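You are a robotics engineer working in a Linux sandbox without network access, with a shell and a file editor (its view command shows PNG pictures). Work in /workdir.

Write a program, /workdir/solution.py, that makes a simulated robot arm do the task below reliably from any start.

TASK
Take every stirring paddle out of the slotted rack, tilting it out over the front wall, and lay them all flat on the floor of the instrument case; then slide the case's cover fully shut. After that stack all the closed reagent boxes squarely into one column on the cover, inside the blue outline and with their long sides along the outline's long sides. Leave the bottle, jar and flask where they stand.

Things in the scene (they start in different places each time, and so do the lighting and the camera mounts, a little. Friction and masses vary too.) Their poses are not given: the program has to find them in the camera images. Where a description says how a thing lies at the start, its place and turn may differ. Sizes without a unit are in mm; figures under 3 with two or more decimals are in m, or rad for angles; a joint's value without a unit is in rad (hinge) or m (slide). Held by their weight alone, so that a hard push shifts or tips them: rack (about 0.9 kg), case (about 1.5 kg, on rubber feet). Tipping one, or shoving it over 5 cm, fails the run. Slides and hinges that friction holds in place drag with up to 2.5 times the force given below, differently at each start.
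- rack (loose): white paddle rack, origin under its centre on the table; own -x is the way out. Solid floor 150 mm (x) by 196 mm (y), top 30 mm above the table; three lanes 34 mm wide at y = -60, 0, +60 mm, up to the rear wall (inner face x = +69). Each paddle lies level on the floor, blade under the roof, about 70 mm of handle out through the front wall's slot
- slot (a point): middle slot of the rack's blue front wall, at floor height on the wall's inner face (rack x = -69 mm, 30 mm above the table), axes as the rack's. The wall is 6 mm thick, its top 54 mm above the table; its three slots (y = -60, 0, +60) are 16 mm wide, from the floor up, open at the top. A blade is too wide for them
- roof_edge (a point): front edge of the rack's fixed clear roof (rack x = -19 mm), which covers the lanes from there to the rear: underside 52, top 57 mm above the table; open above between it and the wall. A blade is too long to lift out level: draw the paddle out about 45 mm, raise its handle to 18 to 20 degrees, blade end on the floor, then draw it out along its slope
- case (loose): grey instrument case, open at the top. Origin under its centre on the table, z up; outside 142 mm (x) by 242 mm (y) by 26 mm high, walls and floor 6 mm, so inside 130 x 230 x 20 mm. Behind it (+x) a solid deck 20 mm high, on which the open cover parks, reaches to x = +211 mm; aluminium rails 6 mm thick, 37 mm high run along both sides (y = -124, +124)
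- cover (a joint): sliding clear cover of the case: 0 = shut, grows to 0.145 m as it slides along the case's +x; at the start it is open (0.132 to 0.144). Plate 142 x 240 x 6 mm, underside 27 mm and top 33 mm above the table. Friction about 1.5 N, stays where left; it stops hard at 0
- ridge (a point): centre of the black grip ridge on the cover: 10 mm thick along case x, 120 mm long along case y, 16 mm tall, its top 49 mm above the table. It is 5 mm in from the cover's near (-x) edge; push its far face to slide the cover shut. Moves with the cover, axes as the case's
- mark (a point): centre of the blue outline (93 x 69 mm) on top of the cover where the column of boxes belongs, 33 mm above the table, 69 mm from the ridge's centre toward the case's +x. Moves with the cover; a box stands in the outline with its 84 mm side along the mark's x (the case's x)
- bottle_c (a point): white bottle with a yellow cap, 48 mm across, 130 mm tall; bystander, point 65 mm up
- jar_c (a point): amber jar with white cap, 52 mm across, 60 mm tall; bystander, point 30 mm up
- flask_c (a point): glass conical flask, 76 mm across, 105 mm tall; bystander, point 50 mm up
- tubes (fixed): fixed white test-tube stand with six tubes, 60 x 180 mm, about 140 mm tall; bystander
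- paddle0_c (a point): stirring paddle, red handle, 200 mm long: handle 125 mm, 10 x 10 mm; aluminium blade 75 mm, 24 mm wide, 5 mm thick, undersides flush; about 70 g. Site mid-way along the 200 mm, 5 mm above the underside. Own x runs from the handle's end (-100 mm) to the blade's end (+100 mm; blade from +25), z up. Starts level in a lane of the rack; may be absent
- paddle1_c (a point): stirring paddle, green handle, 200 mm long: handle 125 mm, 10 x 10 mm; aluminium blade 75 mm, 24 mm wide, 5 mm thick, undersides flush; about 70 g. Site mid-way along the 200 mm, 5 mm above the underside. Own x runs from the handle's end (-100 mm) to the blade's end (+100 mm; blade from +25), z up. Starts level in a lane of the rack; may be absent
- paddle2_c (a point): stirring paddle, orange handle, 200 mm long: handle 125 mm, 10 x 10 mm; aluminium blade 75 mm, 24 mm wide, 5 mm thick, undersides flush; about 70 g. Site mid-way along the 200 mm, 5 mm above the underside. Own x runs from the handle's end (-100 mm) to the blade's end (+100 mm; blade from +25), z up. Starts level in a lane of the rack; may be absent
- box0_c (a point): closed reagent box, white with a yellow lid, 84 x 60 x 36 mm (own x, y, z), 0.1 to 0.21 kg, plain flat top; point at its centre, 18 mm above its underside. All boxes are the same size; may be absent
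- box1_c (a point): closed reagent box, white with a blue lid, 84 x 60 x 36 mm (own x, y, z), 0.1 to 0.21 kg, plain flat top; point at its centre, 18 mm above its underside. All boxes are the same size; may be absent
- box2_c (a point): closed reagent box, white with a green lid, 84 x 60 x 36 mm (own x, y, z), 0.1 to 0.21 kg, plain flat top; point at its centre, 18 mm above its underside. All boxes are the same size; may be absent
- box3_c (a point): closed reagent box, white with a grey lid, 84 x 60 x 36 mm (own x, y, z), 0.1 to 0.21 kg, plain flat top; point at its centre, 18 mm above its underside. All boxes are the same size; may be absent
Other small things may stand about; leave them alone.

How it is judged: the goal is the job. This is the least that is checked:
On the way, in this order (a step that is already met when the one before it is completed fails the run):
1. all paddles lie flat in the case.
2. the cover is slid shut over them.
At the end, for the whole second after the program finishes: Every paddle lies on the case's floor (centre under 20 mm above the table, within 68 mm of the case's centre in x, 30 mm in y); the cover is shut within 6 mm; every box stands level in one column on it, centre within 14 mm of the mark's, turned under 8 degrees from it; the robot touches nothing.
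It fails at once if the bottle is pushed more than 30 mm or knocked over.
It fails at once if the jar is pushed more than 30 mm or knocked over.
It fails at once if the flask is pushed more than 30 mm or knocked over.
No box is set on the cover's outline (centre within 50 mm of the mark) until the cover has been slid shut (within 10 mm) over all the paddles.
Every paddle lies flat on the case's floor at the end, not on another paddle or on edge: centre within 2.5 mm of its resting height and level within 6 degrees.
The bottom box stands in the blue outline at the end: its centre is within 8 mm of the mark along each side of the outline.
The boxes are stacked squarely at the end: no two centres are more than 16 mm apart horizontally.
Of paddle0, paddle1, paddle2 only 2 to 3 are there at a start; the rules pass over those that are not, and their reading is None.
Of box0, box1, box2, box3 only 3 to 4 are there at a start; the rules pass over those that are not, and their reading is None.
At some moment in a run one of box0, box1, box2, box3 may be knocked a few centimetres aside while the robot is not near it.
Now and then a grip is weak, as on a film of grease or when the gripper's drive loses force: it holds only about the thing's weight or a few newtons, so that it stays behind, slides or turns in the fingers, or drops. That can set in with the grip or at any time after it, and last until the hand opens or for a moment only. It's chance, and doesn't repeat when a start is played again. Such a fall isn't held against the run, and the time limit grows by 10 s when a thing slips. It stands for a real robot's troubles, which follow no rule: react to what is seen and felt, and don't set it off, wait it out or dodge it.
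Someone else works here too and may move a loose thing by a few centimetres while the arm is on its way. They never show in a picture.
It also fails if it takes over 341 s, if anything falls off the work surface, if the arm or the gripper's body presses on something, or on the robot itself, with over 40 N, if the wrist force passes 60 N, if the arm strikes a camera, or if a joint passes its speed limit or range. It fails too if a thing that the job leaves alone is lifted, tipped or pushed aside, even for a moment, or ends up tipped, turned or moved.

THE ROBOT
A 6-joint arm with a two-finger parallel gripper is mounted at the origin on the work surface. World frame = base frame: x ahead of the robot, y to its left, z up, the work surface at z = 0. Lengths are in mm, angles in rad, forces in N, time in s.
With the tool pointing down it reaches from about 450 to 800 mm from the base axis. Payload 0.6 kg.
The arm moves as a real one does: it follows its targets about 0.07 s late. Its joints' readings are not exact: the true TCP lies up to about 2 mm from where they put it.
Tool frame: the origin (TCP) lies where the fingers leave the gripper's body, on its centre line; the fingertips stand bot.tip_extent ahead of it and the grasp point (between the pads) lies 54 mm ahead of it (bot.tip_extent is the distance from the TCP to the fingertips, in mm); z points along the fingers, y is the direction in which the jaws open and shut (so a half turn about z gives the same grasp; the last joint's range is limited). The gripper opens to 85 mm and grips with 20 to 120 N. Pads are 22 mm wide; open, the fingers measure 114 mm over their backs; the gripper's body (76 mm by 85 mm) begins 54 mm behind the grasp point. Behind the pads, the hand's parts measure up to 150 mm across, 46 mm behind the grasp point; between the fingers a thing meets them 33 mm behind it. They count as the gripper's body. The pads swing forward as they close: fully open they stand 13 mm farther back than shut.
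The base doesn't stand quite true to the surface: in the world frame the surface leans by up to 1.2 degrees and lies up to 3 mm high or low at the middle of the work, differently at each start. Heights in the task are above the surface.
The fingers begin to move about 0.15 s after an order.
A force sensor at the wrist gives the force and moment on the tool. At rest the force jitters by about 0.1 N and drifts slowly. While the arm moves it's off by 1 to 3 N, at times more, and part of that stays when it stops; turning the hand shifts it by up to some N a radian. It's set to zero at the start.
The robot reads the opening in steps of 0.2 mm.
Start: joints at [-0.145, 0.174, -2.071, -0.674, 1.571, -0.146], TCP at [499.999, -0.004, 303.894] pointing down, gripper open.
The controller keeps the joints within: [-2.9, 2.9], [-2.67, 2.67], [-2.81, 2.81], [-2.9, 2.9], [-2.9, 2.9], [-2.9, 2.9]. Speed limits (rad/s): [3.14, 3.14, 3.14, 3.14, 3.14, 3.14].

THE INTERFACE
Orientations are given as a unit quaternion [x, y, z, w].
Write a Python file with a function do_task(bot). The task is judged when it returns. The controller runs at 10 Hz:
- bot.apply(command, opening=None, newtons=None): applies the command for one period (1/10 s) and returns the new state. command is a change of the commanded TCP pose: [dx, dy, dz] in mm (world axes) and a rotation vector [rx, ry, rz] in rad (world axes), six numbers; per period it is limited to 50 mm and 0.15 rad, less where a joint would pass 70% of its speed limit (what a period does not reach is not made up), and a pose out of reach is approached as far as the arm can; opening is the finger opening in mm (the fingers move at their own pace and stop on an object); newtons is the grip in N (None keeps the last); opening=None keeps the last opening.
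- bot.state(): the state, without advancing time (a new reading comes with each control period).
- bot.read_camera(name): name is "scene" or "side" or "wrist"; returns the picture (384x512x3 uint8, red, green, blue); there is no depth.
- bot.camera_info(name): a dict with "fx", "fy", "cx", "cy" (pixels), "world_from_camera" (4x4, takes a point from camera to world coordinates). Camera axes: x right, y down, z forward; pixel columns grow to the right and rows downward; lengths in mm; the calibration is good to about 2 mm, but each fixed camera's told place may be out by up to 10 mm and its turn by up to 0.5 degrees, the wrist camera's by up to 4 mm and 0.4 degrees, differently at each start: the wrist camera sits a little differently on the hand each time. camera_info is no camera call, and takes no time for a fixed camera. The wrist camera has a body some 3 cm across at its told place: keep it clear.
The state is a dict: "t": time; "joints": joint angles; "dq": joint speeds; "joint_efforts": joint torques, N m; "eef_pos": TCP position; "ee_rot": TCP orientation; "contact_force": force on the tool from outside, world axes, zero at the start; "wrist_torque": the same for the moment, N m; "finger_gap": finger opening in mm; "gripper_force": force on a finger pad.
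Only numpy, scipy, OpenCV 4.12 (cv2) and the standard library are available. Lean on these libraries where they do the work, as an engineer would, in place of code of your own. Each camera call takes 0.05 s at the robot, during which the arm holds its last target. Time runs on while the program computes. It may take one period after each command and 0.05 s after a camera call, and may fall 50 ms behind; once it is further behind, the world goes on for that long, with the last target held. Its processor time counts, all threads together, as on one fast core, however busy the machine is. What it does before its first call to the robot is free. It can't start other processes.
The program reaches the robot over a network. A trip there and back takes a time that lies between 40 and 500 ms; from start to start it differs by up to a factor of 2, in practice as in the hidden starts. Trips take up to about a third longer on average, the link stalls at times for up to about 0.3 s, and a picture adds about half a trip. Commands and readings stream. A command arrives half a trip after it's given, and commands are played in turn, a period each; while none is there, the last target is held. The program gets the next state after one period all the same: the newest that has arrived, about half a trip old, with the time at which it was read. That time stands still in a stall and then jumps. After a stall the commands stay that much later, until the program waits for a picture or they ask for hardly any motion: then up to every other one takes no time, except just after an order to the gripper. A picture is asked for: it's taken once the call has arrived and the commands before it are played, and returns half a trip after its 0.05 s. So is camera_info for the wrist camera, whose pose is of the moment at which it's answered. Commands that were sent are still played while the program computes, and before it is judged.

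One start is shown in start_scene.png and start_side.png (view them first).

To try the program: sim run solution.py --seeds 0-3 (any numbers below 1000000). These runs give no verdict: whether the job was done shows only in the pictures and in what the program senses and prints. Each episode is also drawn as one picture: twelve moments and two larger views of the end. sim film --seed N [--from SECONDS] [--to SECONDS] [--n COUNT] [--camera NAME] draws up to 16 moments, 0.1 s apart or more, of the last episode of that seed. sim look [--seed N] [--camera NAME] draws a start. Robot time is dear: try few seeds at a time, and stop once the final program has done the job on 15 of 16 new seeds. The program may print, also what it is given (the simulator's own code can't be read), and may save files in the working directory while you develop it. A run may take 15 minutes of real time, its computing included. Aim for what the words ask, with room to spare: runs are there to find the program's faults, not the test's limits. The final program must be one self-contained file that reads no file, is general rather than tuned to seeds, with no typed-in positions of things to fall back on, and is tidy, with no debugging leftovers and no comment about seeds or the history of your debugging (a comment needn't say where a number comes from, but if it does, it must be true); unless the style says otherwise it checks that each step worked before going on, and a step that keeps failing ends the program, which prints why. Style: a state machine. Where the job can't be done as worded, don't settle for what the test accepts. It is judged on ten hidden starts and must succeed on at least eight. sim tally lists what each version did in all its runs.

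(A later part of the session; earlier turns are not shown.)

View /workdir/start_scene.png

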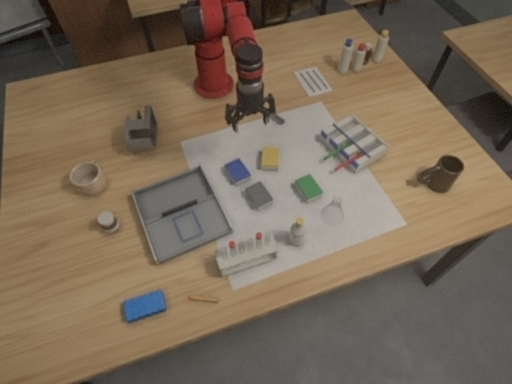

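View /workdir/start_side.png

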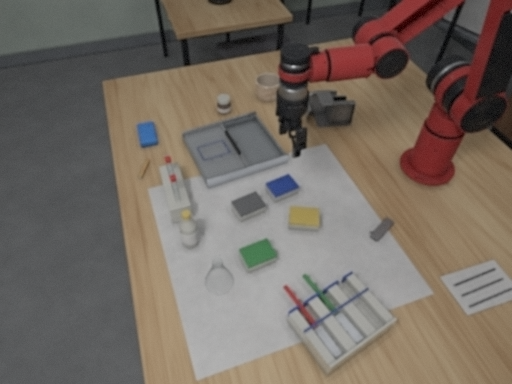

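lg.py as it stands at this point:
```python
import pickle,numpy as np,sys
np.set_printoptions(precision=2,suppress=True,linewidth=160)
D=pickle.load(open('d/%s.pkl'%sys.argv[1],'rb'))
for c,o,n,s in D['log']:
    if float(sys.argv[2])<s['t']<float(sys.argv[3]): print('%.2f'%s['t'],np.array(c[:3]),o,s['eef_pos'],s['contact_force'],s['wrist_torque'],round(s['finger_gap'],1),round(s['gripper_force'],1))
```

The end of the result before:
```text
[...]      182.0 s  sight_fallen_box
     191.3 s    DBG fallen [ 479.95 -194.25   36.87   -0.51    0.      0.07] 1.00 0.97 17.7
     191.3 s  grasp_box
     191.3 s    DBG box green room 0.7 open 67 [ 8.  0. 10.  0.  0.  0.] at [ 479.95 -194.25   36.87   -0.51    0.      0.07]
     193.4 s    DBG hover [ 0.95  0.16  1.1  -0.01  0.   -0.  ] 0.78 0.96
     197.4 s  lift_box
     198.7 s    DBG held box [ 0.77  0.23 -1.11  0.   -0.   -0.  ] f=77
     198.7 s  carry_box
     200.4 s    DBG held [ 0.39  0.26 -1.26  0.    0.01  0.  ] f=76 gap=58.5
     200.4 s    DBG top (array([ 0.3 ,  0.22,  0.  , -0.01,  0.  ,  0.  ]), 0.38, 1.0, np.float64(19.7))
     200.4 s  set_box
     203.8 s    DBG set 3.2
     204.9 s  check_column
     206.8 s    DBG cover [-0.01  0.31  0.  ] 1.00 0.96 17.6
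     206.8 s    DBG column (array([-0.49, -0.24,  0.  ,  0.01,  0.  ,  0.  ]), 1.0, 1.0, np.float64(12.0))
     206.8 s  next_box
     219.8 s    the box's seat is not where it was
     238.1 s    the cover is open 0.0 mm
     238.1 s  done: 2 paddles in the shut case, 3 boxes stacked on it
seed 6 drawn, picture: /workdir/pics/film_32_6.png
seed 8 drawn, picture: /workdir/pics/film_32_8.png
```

```bash
cd /workdir; sed -n '/^seed 8/,$p' g1.txt | awk '$1>120 && $1<150 || $1>206 && $1<226' | cut -c1-160; python3 lg.py g_27100 184 189|cut -c1-130; sim film --seed 6 --from 184.5 --to 189.5 --n 12 --camera wrist
```

```text
     122.5 s    DBG spot blue 0.61 [470.73 -50.84   0.     0.03   0.     0.  ] 1.00 0.85 16.0
     122.5 s    DBG spot blue 0.72 [470.8  -48.57  -0.     0.03   0.     0.  ] 1.00 1.00 17.5
     122.5 s    DBG spot green 0.56 [437.38  86.45   0.    -0.38   0.     0.  ] 0.87 1.00 15.9
     122.5 s    DBG spot grey 0.51 [608.5  165.9    0.     0.09   0.     0.  ] 1.00 0.97 14.4
     122.5 s    DBG spot green 0.66 [437.09  85.22   0.    -0.37   0.     0.  ] 1.00 0.99 18.0
     122.5 s    DBG spot grey 0.61 [608.14 166.97   0.     0.1    0.     0.  ] 1.00 0.99 17.1
     122.5 s    DBG spot blue 0.47 [469.83 -50.52   0.     0.05   0.     0.  ] 0.72 1.00 18.7
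     122.5 s  next_box
     122.5 s  sight_box
     125.6 s  grasp_box
     125.6 s    DBG box blue room 9.0 open 78 [ 0.  0. 10.  0.  0.  0.] at [470.26 -49.01  -0.     0.03   0.     0.  ]
     127.2 s    DBG hover [0.38 0.21 0.74 0.   0.   0.  ] 1.00 0.99
     131.6 s    the grip is feeble: gripping again
     133.1 s  lift_box
     134.6 s    DBG held box None f=2
     134.6 s    the box slips in the fingers
     134.6 s  put_back
     136.0 s  next_box
     136.0 s  sight_box
     137.5 s    the blue box has been moved
     137.5 s  next_box
     137.5 s  sight_box
     138.8 s  grasp_box
     138.8 s    DBG box blue room 9.0 open 78 [ 0.  0. 10.  0.  0.  0.] at [468.47 -32.66  -0.     0.02   0.     0.  ]
     140.5 s    DBG hover [0.07 0.2  0.88 0.   0.   0.  ] 1.00 0.99
     144.6 s    the grip is feeble: gripping again
     145.8 s  lift_box
     147.1 s    DBG held box [ 0.09  0.   -0.69  0.   -0.    0.  ] f=81
     147.1 s  carry_box
     149.7 s    DBG held [ 0.39 -0.07 -1.03  0.   -0.01  0.  ] f=81 gap=58.5
     149.7 s    DBG outline [ 0.99  0.81  0.   -0.    0.    0.  ] 0.48 0.84
     149.7 s  set_box
     206.8 s    DBG cover [-0.01  0.31  0.  ] 1.00 0.96 17.6
     206.8 s    DBG column (array([-0.49, -0.24,  0.  ,  0.01,  0.  ,  0.  ]), 1.0, 1.0, np.float64(12.0))
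     206.8 s  next_box
     206.8 s  sight_box
     209.3 s  grasp_box
     209.3 s    DBG box grey room 9.0 open 78 [ 0.    0.   10.    0.   -0.16  0.  ] at [608.86 167.62   0.     0.1    0.     0.  ]
     210.9 s    DBG hover [-0.31  0.3  -0.71 -0.    0.    0.  ] 1.00 1.00
     214.9 s  lift_box
     216.2 s    DBG held box [-0.33  0.16 -0.53 -0.    0.02  0.  ] f=81
     216.2 s  carry_box
     219.8 s    DBG held [ 0.11  0.01 -0.66  0.    0.02  0.  ] f=81 gap=58.5
     219.8 s    DBG top (array([ 5.99, -0.  ,  0.  , -0.01,  0.  ,  0.  ]), 0.41, 0.89, np.float64(15.5))
     219.8 s    the box's seat is not where it was
     219.8 s  sight_seat
     221.5 s    DBG cover [0.39 0.53 0.  ] 0.85 0.93 17.5
     221.5 s  set_box
184.08 [ -0.12   0.04 -14.91] None [465.9   27.13 180.57] [ 0.81  1.03 -1.97] [ 0.05 -0.01 -0.02] 34.8 71.6
184.09 [-0.08  0.03 -9.66] None [465.87  27.12 178.98] [ 0.45  0.91 -1.95] [ 0.03  0.01 -0.01] 34.8 71.6
184.09 [-0.04  0.01 -4.41] None [465.87  27.12 178.98] [ 0.45  0.91 -1.95] [ 0.03  0.01 -0.01] 34.8 71.6
184.36 [-0.01  0.   -1.04] None [463.68  27.07 135.18] [-1.01 -0.31 -4.32] [-0.04  0.09  0.  ] 34.8 71.7
184.48 [0. 0. 0.] None [467.2   26.88 133.54] [ 1.53 -0.29  1.14] [-0.06 -0.12  0.  ] 34.8 71.6
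184.58 [0. 0. 0.] None [464.89  27.48 124.64] [-0.7   0.52 -2.8 ] [ 0.05  0.07 -0.01] 34.8 71.6
184.68 [0. 0. 0.] None [465.31  27.41 122.95] [-0.37  0.65 -1.63] [ 0.05  0.04 -0.01] 34.8 71.6
184.78 [0. 0. 0.] None [465.51  27.12 122.91] [-0.2  -0.17 -1.34] [-0.01  0.02 -0.  ] 34.8 71.6
184.88 [0. 0. 0.] None [465.49  27.17 122.9 ] [-0.15  0.16 -1.38] [-0.01  0.04 -0.01] 34.8 71.6
184.98 [-0.01  0.   -0.8 ] None [465.42  27.14 122.88] [-0.31  0.45 -1.43] [ 0.02  0.02 -0.01] 34.8 71.6
185.08 [-0.01  0.   -0.8 ] None [465.24  27.06 122.65] [-0.43  0.17 -1.55] [ 0.02  0.02 -0.01] 34.8 71.6
185.14 [-0.01  0.   -0.8 ] None [465.26  27.03 122.44] [-0.22  0.39 -1.49] [ 0.02  0.02 -0.01] 34.8 71.6
185.28 [-0.01  0.   -0.8 ] None [465.08  26.98 121.07] [-0.38  0.16 -1.65] [ 0.01  0.02 -0.01] 34.8 71.6
185.38 [-0.01  0.   -0.8 ] None [465.04  26.96 120.14] [-0.57  0.37 -1.47] [ 0.03  0.02 -0.02] 34.8 71.6
185.48 [-0.01  0.   -0.8 ] None [465.    26.96 119.31] [-0.44  0.22 -1.62] [ 0.01  0.02 -0.01] 34.8 71.6
185.57 [-0.01  0.   -0.8 ] None [464.97  26.98 118.56] [-0.44  0.32 -1.66] [ 0.01  0.02 -0.02] 34.8 71.6
185.68 [-0.01  0.   -0.8 ] None [464.93  26.98 117.68] [-0.23  0.35 -1.55] [ 0.02  0.02 -0.01] 34.8 71.6
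185.78 [-0.01  0.   -0.8 ] None [464.89  26.98 116.94] [-0.48  0.12 -1.55] [ 0.    0.02 -0.01] 34.8 71.6
185.88 [-0.01  0.   -0.8 ] None [464.83  26.99 116.05] [-0.28  0.28 -1.57] [-0.    0.02 -0.01] 34.8 71.6
185.98 [-0.01  0.   -0.8 ] None [464.78  27.   115.23] [-0.17  0.51 -1.47] [ 0.01  0.02 -0.01] 34.8 71.6
186.07 [-0.01  0.   -0.8 ] None [464.72  27.   114.47] [-0.16  0.28 -1.28] [ 0.01  0.02 -0.  ] 34.8 71.6
186.18 [-0.01  0.   -0.8 ] None [464.66  27.   113.57] [-0.26  0.23 -1.31] [ 0.    0.02 -0.01] 34.8 71.6
186.28 [-0.01  0.   -0.8 ] None [464.61  27.01 112.82] [-1.03  0.13 -0.16] [ 0.02  0.1  -0.01] 34.8 71.7
186.38 [-0.01  0.   -0.8 ] None [465.27  26.98 112.8 ] [-1.35  0.27  3.33] [0.09 0.36 0.01] 34.8 72.3
186.47 [ 0.02 -0.01  2.51] None [465.85  26.95 112.77] [-2.72  0.23  8.37] [0.17 0.76 0.02] 34.8 73.0
186.57 [0. 0. 0.] 70 [466.4   26.91 112.76] [-3.38  0.3  12.89] [0.21 1.09 0.02] 34.8 73.5
186.67 [0. 0. 0.] None [466.4   26.86 112.89] [1.39 0.2  3.29] [ 0.04 -0.12 -0.01] 34.8 72.3
186.78 [0. 0. 0.] None [465.5   26.94 112.81] [0.01 0.08 0.79] [ 0. -0.  0.] 34.8 71.9
186.88 [0. 0. 0.] None [465.04  27.02 112.35] [-0.39  0.38 -0.55] [0.01 0.03 0.  ] 45.6 0.0
186.97 [0. 0. 0.] None [465.14  26.97 112.53] [-0.25  0.01 -0.32] [ 0.    0.02 -0.  ] 59.0 0.0
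187.08 [0. 0. 0.] None [465.09  26.96 112.68] [-0.21  0.02 -0.27] [-0.    0.03 -0.  ] 69.9 0.0
187.18 [ 0.28 -1.17 -0.04] None [464.99  26.98 112.69] [-0.19  0.12 -0.5 ] [-0.    0.02 -0.01] 70.0 0.0
187.27 [ 0.85 -3.52 -0.13] None [464.98  27.   112.76] [-0.2   0.08 -0.41] [ 0.02  0.01 -0.01] 70.0 0.0
187.38 [ 1.13 -4.7  -0.17] None [464.95  26.41 112.69] [-0.22  0.51 -0.31] [0.01 0.01 0.  ] 70.0 0.0
187.48 [ 1.12 -4.61  0.16] None [465.16  23.59 112.48] [-0.04  0.5  -0.34] [0.02 0.02 0.01] 70.0 0.0
187.57 [ 1.06 -4.34  1.18] None [466.58  19.5  112.91] [ 0.14  0.   -0.38] [ 0.02  0.02 -0.02] 70.0 0.0
187.68 [ 1.   -4.07  2.22] None [468.    14.25 113.02] [-0.1  -0.08 -0.18] [ 0.    0.02 -0.01] 70.0 0.0
187.77 [ 0.99 -4.03  2.44] None [468.58  10.54 112.79] [-0.33  0.2  -0.94] [ 0.    0.02 -0.01] 70.0 0.0
187.88 [ 1.04 -4.22  2.03] None [469.57   5.78 114.57] [-0.25  0.52 -0.57] [ 0.04  0.02 -0.  ] 70.0 0.1
187.97 [ 1.08 -4.42  1.58] None [470.78   2.08 117.2 ] [-0.24  0.47 -0.46] [ 0.06  0.02 -0.01] 70.0 0.1
188.04 [ 1.1  -4.51  1.31] None [471.57  -0.63 118.95] [-0.38  0.84 -0.55] [ 0.06  0.03 -0.01] 70.0 0.1
188.17 [ 1.11 -4.58  0.91] None [472.93  -6.02 121.37] [ 0.02  0.93 -0.49] [ 0.06  0.02 -0.01] 70.0 0.1
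188.27 [ 1.13 -4.66  0.47] None [474.01 -10.51 122.76] [-0.    0.35 -0.95] [0.06 0.01 0.  ] 70.0 0.1
188.38 [ 0.85 -3.52  0.23] None [475.34 -15.84 124.03] [-0.17  0.77 -0.51] [ 0.08  0.02 -0.02] 70.0 0.1
188.48 [ 0.28 -1.17  0.08] None [476.48 -20.48 124.63] [-0.14  0.78 -0.78] [ 0.07  0.03 -0.01] 70.0 0.1
188.57 [0. 0. 0.] None [477.28 -23.89 124.87] [ 0.16  0.69 -0.14] [ 0.06  0.02 -0.01] 70.0 0.1
188.68 [0. 0. 0.] None [477.86 -26.31 125.02] [-0.07  0.26 -0.6 ] [ 0.06  0.02 -0.01] 70.0 0.1
188.77 [0. 0. 0.] None [477.92 -26.62 125.01] [-0.12  0.43 -0.47] [ 0.06  0.02 -0.  ] 70.0 0.1
188.88 [0. 0. 0.] None [477.92 -26.6  125.01] [-0.02  0.44 -0.6 ] [0.06 0.02 0.  ] 70.0 0.1
188.98 [0. 0. 0.] None [477.9  -26.57 125.01] [-0.01  0.55 -0.65] [ 0.06  0.01 -0.02] 70.0 0.1
picture: /workdir/pics/part_1_6.png
```

View /workdir/pics/part_1_6.png

```bash
cd /workdir; grep peaks g1.txt; python3 lg.py g_52140 130 136.2|cut -c1-130; python3 lg.py g_52140 143.6 146|cut -c1-130
```

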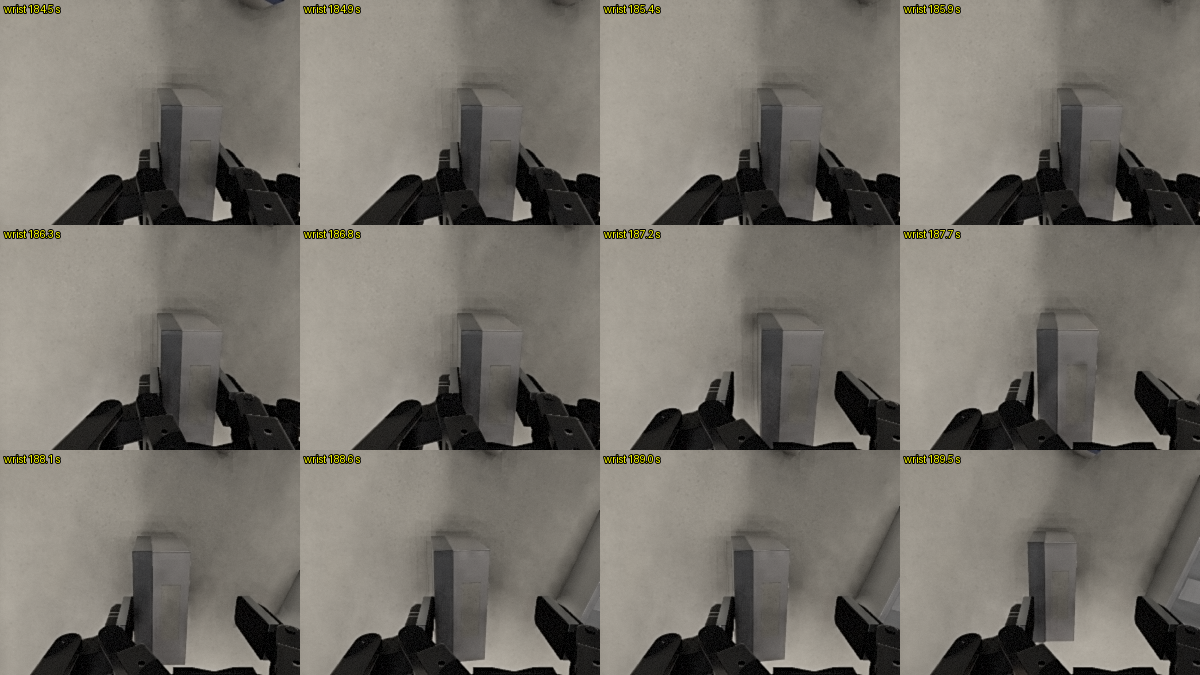

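```text
  peaks (forces smoothed over 0.04 s; joint_speed as a share of its limit): {'wrist_N': 26.4, 'joint_speed': 0.48}; upsets: ['box0 knocked at 21.8 s']
  peaks (forces smoothed over 0.04 s; joint_speed as a share of its limit): {'wrist_N': 26.12, 'joint_speed': 0.5}; upsets: ['case was moved 16 mm at 14.9 s', 'box3 knocked at 17.2 s']
130.01 [0. 0. 0.] None [470.38 -48.76  83.9 ] [ 0.19 -0.38 -0.54] [-0. -0. -0.] 78.1 0.0
130.04 [0. 0. 0.] None [470.32 -48.78  83.55] [-0.22 -0.29 -0.18] [0.   0.01 0.  ] 78.1 0.0
130.22 [0. 0. 0.] None [470.52 -48.83  83.43] [-0.02 -0.2  -0.07] [-0.   -0.01  0.01] 78.1 0.0
130.29 [0. 0. 0.] None [470.46 -48.82  83.39] [-0.12 -0.29 -0.3 ] [-0.01  0.    0.01] 78.1 0.0
130.29 [0. 0. 0.] None [470.46 -48.82  83.39] [-0.12 -0.29 -0.3 ] [-0.01  0.    0.01] 78.1 0.0
130.29 [0. 0. 0.] None [470.46 -48.82  83.39] [-0.12 -0.29 -0.3 ] [-0.01  0.    0.01] 78.1 0.0
130.62 [0. 0. 0.] None [470.49 -48.82  83.41] [-0.03 -0.23 -0.05] [0.01 0.   0.  ] 78.1 0.0
130.71 [0. 0. 0.] 0 [470.48 -48.82  83.4 ] [-0.09 -0.29 -0.22] [0. 0. 0.] 78.1 0.0
130.82 [0. 0. 0.] None [470.49 -48.83  83.41] [-0.03 -0.3  -0.14] [ 0.    0.01 -0.  ] 78.1 0.0
130.91 [0. 0. 0.] None [470.49 -48.83  83.41] [-0.05 -0.31 -0.21] [ 0.01 -0.    0.01] 78.1 0.0
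131.02 [0. 0. 0.] None [470.47 -48.82  83.39] [-0.   -0.33 -0.32] [-0.  0.  0.] 65.3 0.0
131.11 [0. 0. 0.] None [471.32 -48.97  84.2 ] [1.68 0.01 1.25] [-0.02 -0.2  -0.  ] 58.5 80.4
131.21 [0. 0. 0.] None [470.97 -48.99  83.93] [-0.11  0.16  1.35] [ 0.05  0.17 -0.01] 58.5 81.1
131.32 [0. 0. 0.] None [470.96 -48.99  83.92] [ 0.69 -0.01  0.66] [-0.03 -0.11  0.  ] 58.5 79.5
131.41 [0. 0. 0.] None [470.63 -48.9   83.51] [ 0.45 -0.23 -0.74] [-0.   -0.01  0.  ] 59.7 16.2
131.51 [0. 0. 0.] None [470.61 -48.9   83.49] [ 0.19 -0.37 -0.28] [ 0.02  0.   -0.02] 59.7 14.7
131.60 [0. 0. 0.] None [470.61 -48.9   83.49] [ 0.19 -0.25 -0.23] [ 0.02 -0.   -0.01] 59.7 14.5
131.72 [0. 0. 0.] 78 [470.61 -48.9   83.49] [ 0.29 -0.26 -0.19] [ 0.02  0.   -0.  ] 59.7 14.5
131.82 [0. 0. 0.] None [470.6  -48.9   83.49] [ 0.27 -0.29 -0.21] [-0. -0.  0.] 59.7 14.5
131.92 [0. 0. 0.] None [470.61 -48.9   83.49] [ 0.25 -0.23 -0.05] [ 0.01 -0.   -0.01] 59.7 14.5
132.01 [0. 0. 0.] None [470.66 -48.92  83.55] [ 0.2  -0.27  0.06] [-0.01 -0.01 -0.01] 71.3 0.0
132.12 [0. 0. 0.] None [470.65 -48.91  83.53] [ 0.22 -0.03  0.03] [-0. -0.  0.] 78.1 0.0
132.22 [0. 0. 0.] 0 [470.63 -48.9   83.51] [ 0.31 -0.18  0.1 ] [ 0.01  0.   -0.  ] 78.1 0.0
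132.32 [0. 0. 0.] None [470.63 -48.92  83.52] [ 0.27 -0.13  0.01] [ 0.01 -0.   -0.  ] 78.1 0.0
132.42 [0. 0. 0.] None [470.64 -48.91  83.53] [ 0.23 -0.15  0.11] [ 0.01  0.01 -0.  ] 78.1 0.0
132.51 [0. 0. 0.] None [470.62 -48.91  83.51] [ 0.25 -0.09  0.07] [0.   0.01 0.01] 66.4 0.0
132.62 [0. 0. 0.] None [471.31 -49.    84.  ] [ 1.02 -0.5   9.98] [ 0.02 -0.32 -0.01] 58.5 82.8
132.72 [0. 0. 0.] None [471.06 -49.05  84.04] [-0.41 -0.24  2.81] [0.08 0.24 0.02] 58.5 81.1
132.82 [0. 0. 0.] None [471.07 -49.05  84.03] [ 0.42 -0.29  1.28] [-0.05 -0.1  -0.  ] 58.5 79.3
132.92 [0. 0. 0.] None [470.69 -48.92  83.58] [-0.23 -0.27 -0.07] [0.02 0.05 0.01] 59.9 3.7
133.02 [0. 0. 0.] None [470.75 -48.94  83.62] [ 0.12 -0.09 -0.04] [ 0.02 -0.03 -0.  ] 60.0 2.9
133.12 [0. 0. 0.] None [470.75 -48.93  83.62] [ 0.11  0.07 -0.04] [ 0.02 -0.02 -0.  ] 60.0 2.9
133.22 [0.   0.   1.04] None [470.75 -48.93  83.62] [ 0.14 -0.06 -0.01] [ 0.03 -0.01 -0.  ] 60.0 2.9
133.32 [0.01 0.01 3.12] None [470.75 -48.93  83.62] [0.07 0.05 0.26] [ 0.01 -0.01 -0.01] 60.0 2.9
133.42 [0.01 0.01 4.17] None [470.57 -48.94  83.99] [-0.21 -0.3  -0.4 ] [-0.04 -0.01  0.  ] 60.0 2.8
133.52 [0.01 0.01 4.17] None [470.49 -48.91  86.82] [ 0.53 -0.   -0.82] [-0.04  0.   -0.  ] 60.0 2.6
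133.60 [0.01 0.01 4.17] None [470.54 -48.9   90.42] [-0.03 -0.58 -0.25] [-0.01  0.01 -0.  ] 60.0 2.3
133.62 [0.01 0.01 4.17] None [470.56 -48.9   91.19] [ 0.45 -0.48 -0.23] [ 0.    0.   -0.01] 60.0 2.2
133.82 [0.01 0.01 3.12] None [470.52 -48.88  99.76] [-0.   -0.16 -0.39] [ 0.01 -0.01  0.01] 59.9 2.9
133.92 [0.   0.   1.04] None [470.5  -48.88 103.89] [-0.07 -0.39 -0.24] [0.02 0.   0.  ] 59.5 2.8
134.00 [0. 0. 0.] None [470.69 -48.95 106.89] [ 0.13 -0.06 -0.09] [-0.   -0.01 -0.01] 47.9 0.0
134.10 [0. 0. 0.] None [470.7  -48.94 108.58] [ 0.14 -0.12 -0.02] [-0.01  0.01  0.01] 32.3 0.0
134.22 [0. 0. 0.] None [471.22 -48.95 109.46] [-0.19  0.48  5.04] [ 0.15  0.05 -0.  ] 13.6 2.7
134.30 [0. 0. 0.] None [471.05 -48.95 109.24] [0.31 0.46 3.94] [ 0.06 -0.03 -0.  ] 1.0 2.3
134.66 [0. 0. 0.] 78 [471.03 -48.99 109.2 ] [0.87 0.01 4.18] [ 0.02 -0.12 -0.  ] 0.0 2.2
134.76 [0. 0. 0.] None [471.02 -48.99 109.18] [0.5  0.24 5.55] [ 0.05 -0.06 -0.  ] 0.0 2.9
134.85 [0. 0. 0.] None [471.13 -49.58 109.43] [ 0.17 -1.88  7.36] [-0.38  0.01  0.  ] 8.4 3.6
134.96 [0. 0. 0.] None [470.87 -49.37 109.1 ] [ 0.16 -1.58  4.92] [-0.18 -0.   -0.  ] 24.6 2.4
135.06 [0. 0. 0.] None [469.81 -48.99 107.8 ] [ 0.33  0.18 -0.22] [-0.01 -0.01 -0.  ] 39.5 0.0
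135.16 [0. 0. 0.] None [469.31 -48.77 107.22] [-0.   -0.16  0.08] [-0.01 -0.01  0.  ] 54.4 0.0
135.24 [0. 0. 0.] None [469.27 -48.68 107.18] [ 0.03 -0.18  0.04] [0.02 0.   0.  ] 66.6 0.0
135.35 [0. 0. 0.] None [469.36 -48.72 107.27] [0.33 0.07 0.16] [ 0.01 -0.01 -0.  ] 77.9 0.0
135.46 [0.   0.   1.87] None [469.32 -48.67 107.22] [ 0.29 -0.11  0.14] [-0.   -0.01 -0.  ] 78.1 0.0
135.55 [0.01 0.01 5.62] None [468.98 -48.57 107.35] [-0.17 -0.48 -0.75] [ 0.01  0.02 -0.01] 78.1 0.0
135.66 [0.02 0.02 7.5 ] None [469.27 -48.59 111.9 ] [ 0.11  0.06 -0.55] [-0.01  0.01 -0.01] 78.1 0.0
135.74 [0.02 0.02 7.5 ] None [469.89 -48.68 118.38] [ 0.11 -0.19 -0.56] [-0.  0.  0.] 78.1 0.0
135.85 [0.01 0.01 5.62] None [470.4  -48.73 126.87] [-0.01 -0.36 -0.07] [-0.01 -0.   -0.  ] 78.1 0.0
135.96 [0.   0.   1.87] None [470.6  -48.71 134.46] [ 0.33 -0.21  0.43] [ 0.   -0.02  0.  ] 78.1 0.0
136.06 [0.   0.   1.42] None [470.63 -48.66 138.29] [0.44 0.19 0.36] [ 0.01 -0.03  0.  ] 78.1 0.0
136.13 [0.01 0.01 6.03] None [470.05 -48.54 138.69] [-0.12  0.03 -0.53] [ 0.    0.01 -0.01] 78.1 0.0
143.69 [0. 0. 0.] None [468.7  -32.47  83.39] [ 0.34 -0.08  0.11] [ 0.    0.   -0.01] 78.1 0.0
143.78 [0. 0. 0.] 0 [468.68 -32.48  83.37] [ 0.28  0.09 -0.05] [-0.  0.  0.] 78.1 0.0
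143.88 [0. 0. 0.] None [468.7  -32.48  83.39] [ 0.27 -0.    0.06] [ 0.    0.01 -0.  ] 78.1 0.0
143.99 [0. 0. 0.] None [468.71 -32.48  83.4 ] [ 0.27  0.04 -0.02] [0.01 0.   0.  ] 70.0 0.0
144.09 [0. 0. 0.] None [469.28 -32.58  84.31] [ 0.11 -0.07 -0.37] [0.03 0.04 0.  ] 58.5 80.3
144.19 [0. 0. 0.] None [469.14 -32.61  83.91] [-1.52 -0.62  5.23] [ 0.06  0.41 -0.  ] 58.5 81.5
144.29 [0. 0. 0.] None [469.21 -32.6   83.91] [ 0.22 -0.46  1.56] [-0.01 -0.02  0.01] 58.5 80.9
144.39 [0. 0. 0.] None [468.77 -32.5   83.4 ] [-0.26 -0.17 -0.97] [0.   0.03 0.  ] 59.9 6.2
144.49 [0. 0. 0.] None [468.84 -32.5   83.45] [ 0.24 -0.31 -0.36] [ 0.02 -0.01 -0.  ] 59.9 3.9
144.59 [0. 0. 0.] None [468.84 -32.5   83.45] [ 0.03 -0.26 -0.17] [0.   0.   0.01] 59.9 3.8
144.68 [0. 0. 0.] 78 [468.84 -32.5   83.45] [ 0.06 -0.21 -0.19] [0.01 0.   0.  ] 59.9 3.8
144.79 [0. 0. 0.] None [468.83 -32.5   83.45] [ 0.04 -0.3  -0.37] [ 0.01 -0.    0.01] 59.9 3.8
144.89 [0. 0. 0.] None [468.87 -32.52  83.5 ] [ 0.22 -0.3  -0.1 ] [ 0. -0.  0.] 68.1 0.0
144.99 [0. 0. 0.] None [468.86 -32.51  83.48] [ 0.03 -0.18 -0.  ] [-0.   -0.   -0.01] 77.9 0.0
145.09 [0. 0. 0.] 0 [468.86 -32.51  83.48] [ 0.31 -0.12 -0.05] [-0.01  0.    0.  ] 78.1 0.0
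145.18 [0. 0. 0.] None [468.87 -32.52  83.49] [ 0.24 -0.17  0.02] [ 0.   -0.01 -0.  ] 78.1 0.0
145.29 [0. 0. 0.] None [468.87 -32.52  83.49] [ 0.18 -0.12  0.06] [ 0.01 -0.01 -0.  ] 70.0 0.0
145.39 [0. 0. 0.] None [469.41 -32.62  84.36] [ 0.17 -0.15 -0.24] [-0.02  0.03 -0.01] 58.5 80.3
145.49 [0. 0. 0.] None [469.24 -32.64  84.  ] [-1.36 -0.54  6.27] [0.06 0.37 0.01] 58.5 81.6
145.59 [0. 0. 0.] None [469.31 -32.64  84.  ] [-0.08 -0.42  3.5 ] [0.05 0.17 0.01] 58.5 81.1
145.69 [0. 0. 0.] None [469.3  -32.64  84.  ] [-0.05 -0.4   3.12] [0.04 0.16 0.01] 58.5 81.1
145.79 [0. 0. 0.] None [469.31 -32.63  84.  ] [ 0.04 -0.35  3.17] [0.05 0.16 0.02] 58.5 81.1
145.85 [0.   0.   1.04] None [469.3  -32.64  84.  ] [-0.02 -0.38  3.16] [0.05 0.16 0.02] 58.5 81.1
145.98 [0.01 0.01 3.12] None [469.23 -32.62  84.01] [ 0.96 -0.32  0.39] [ 0.   -0.06  0.  ] 58.5 80.8
```

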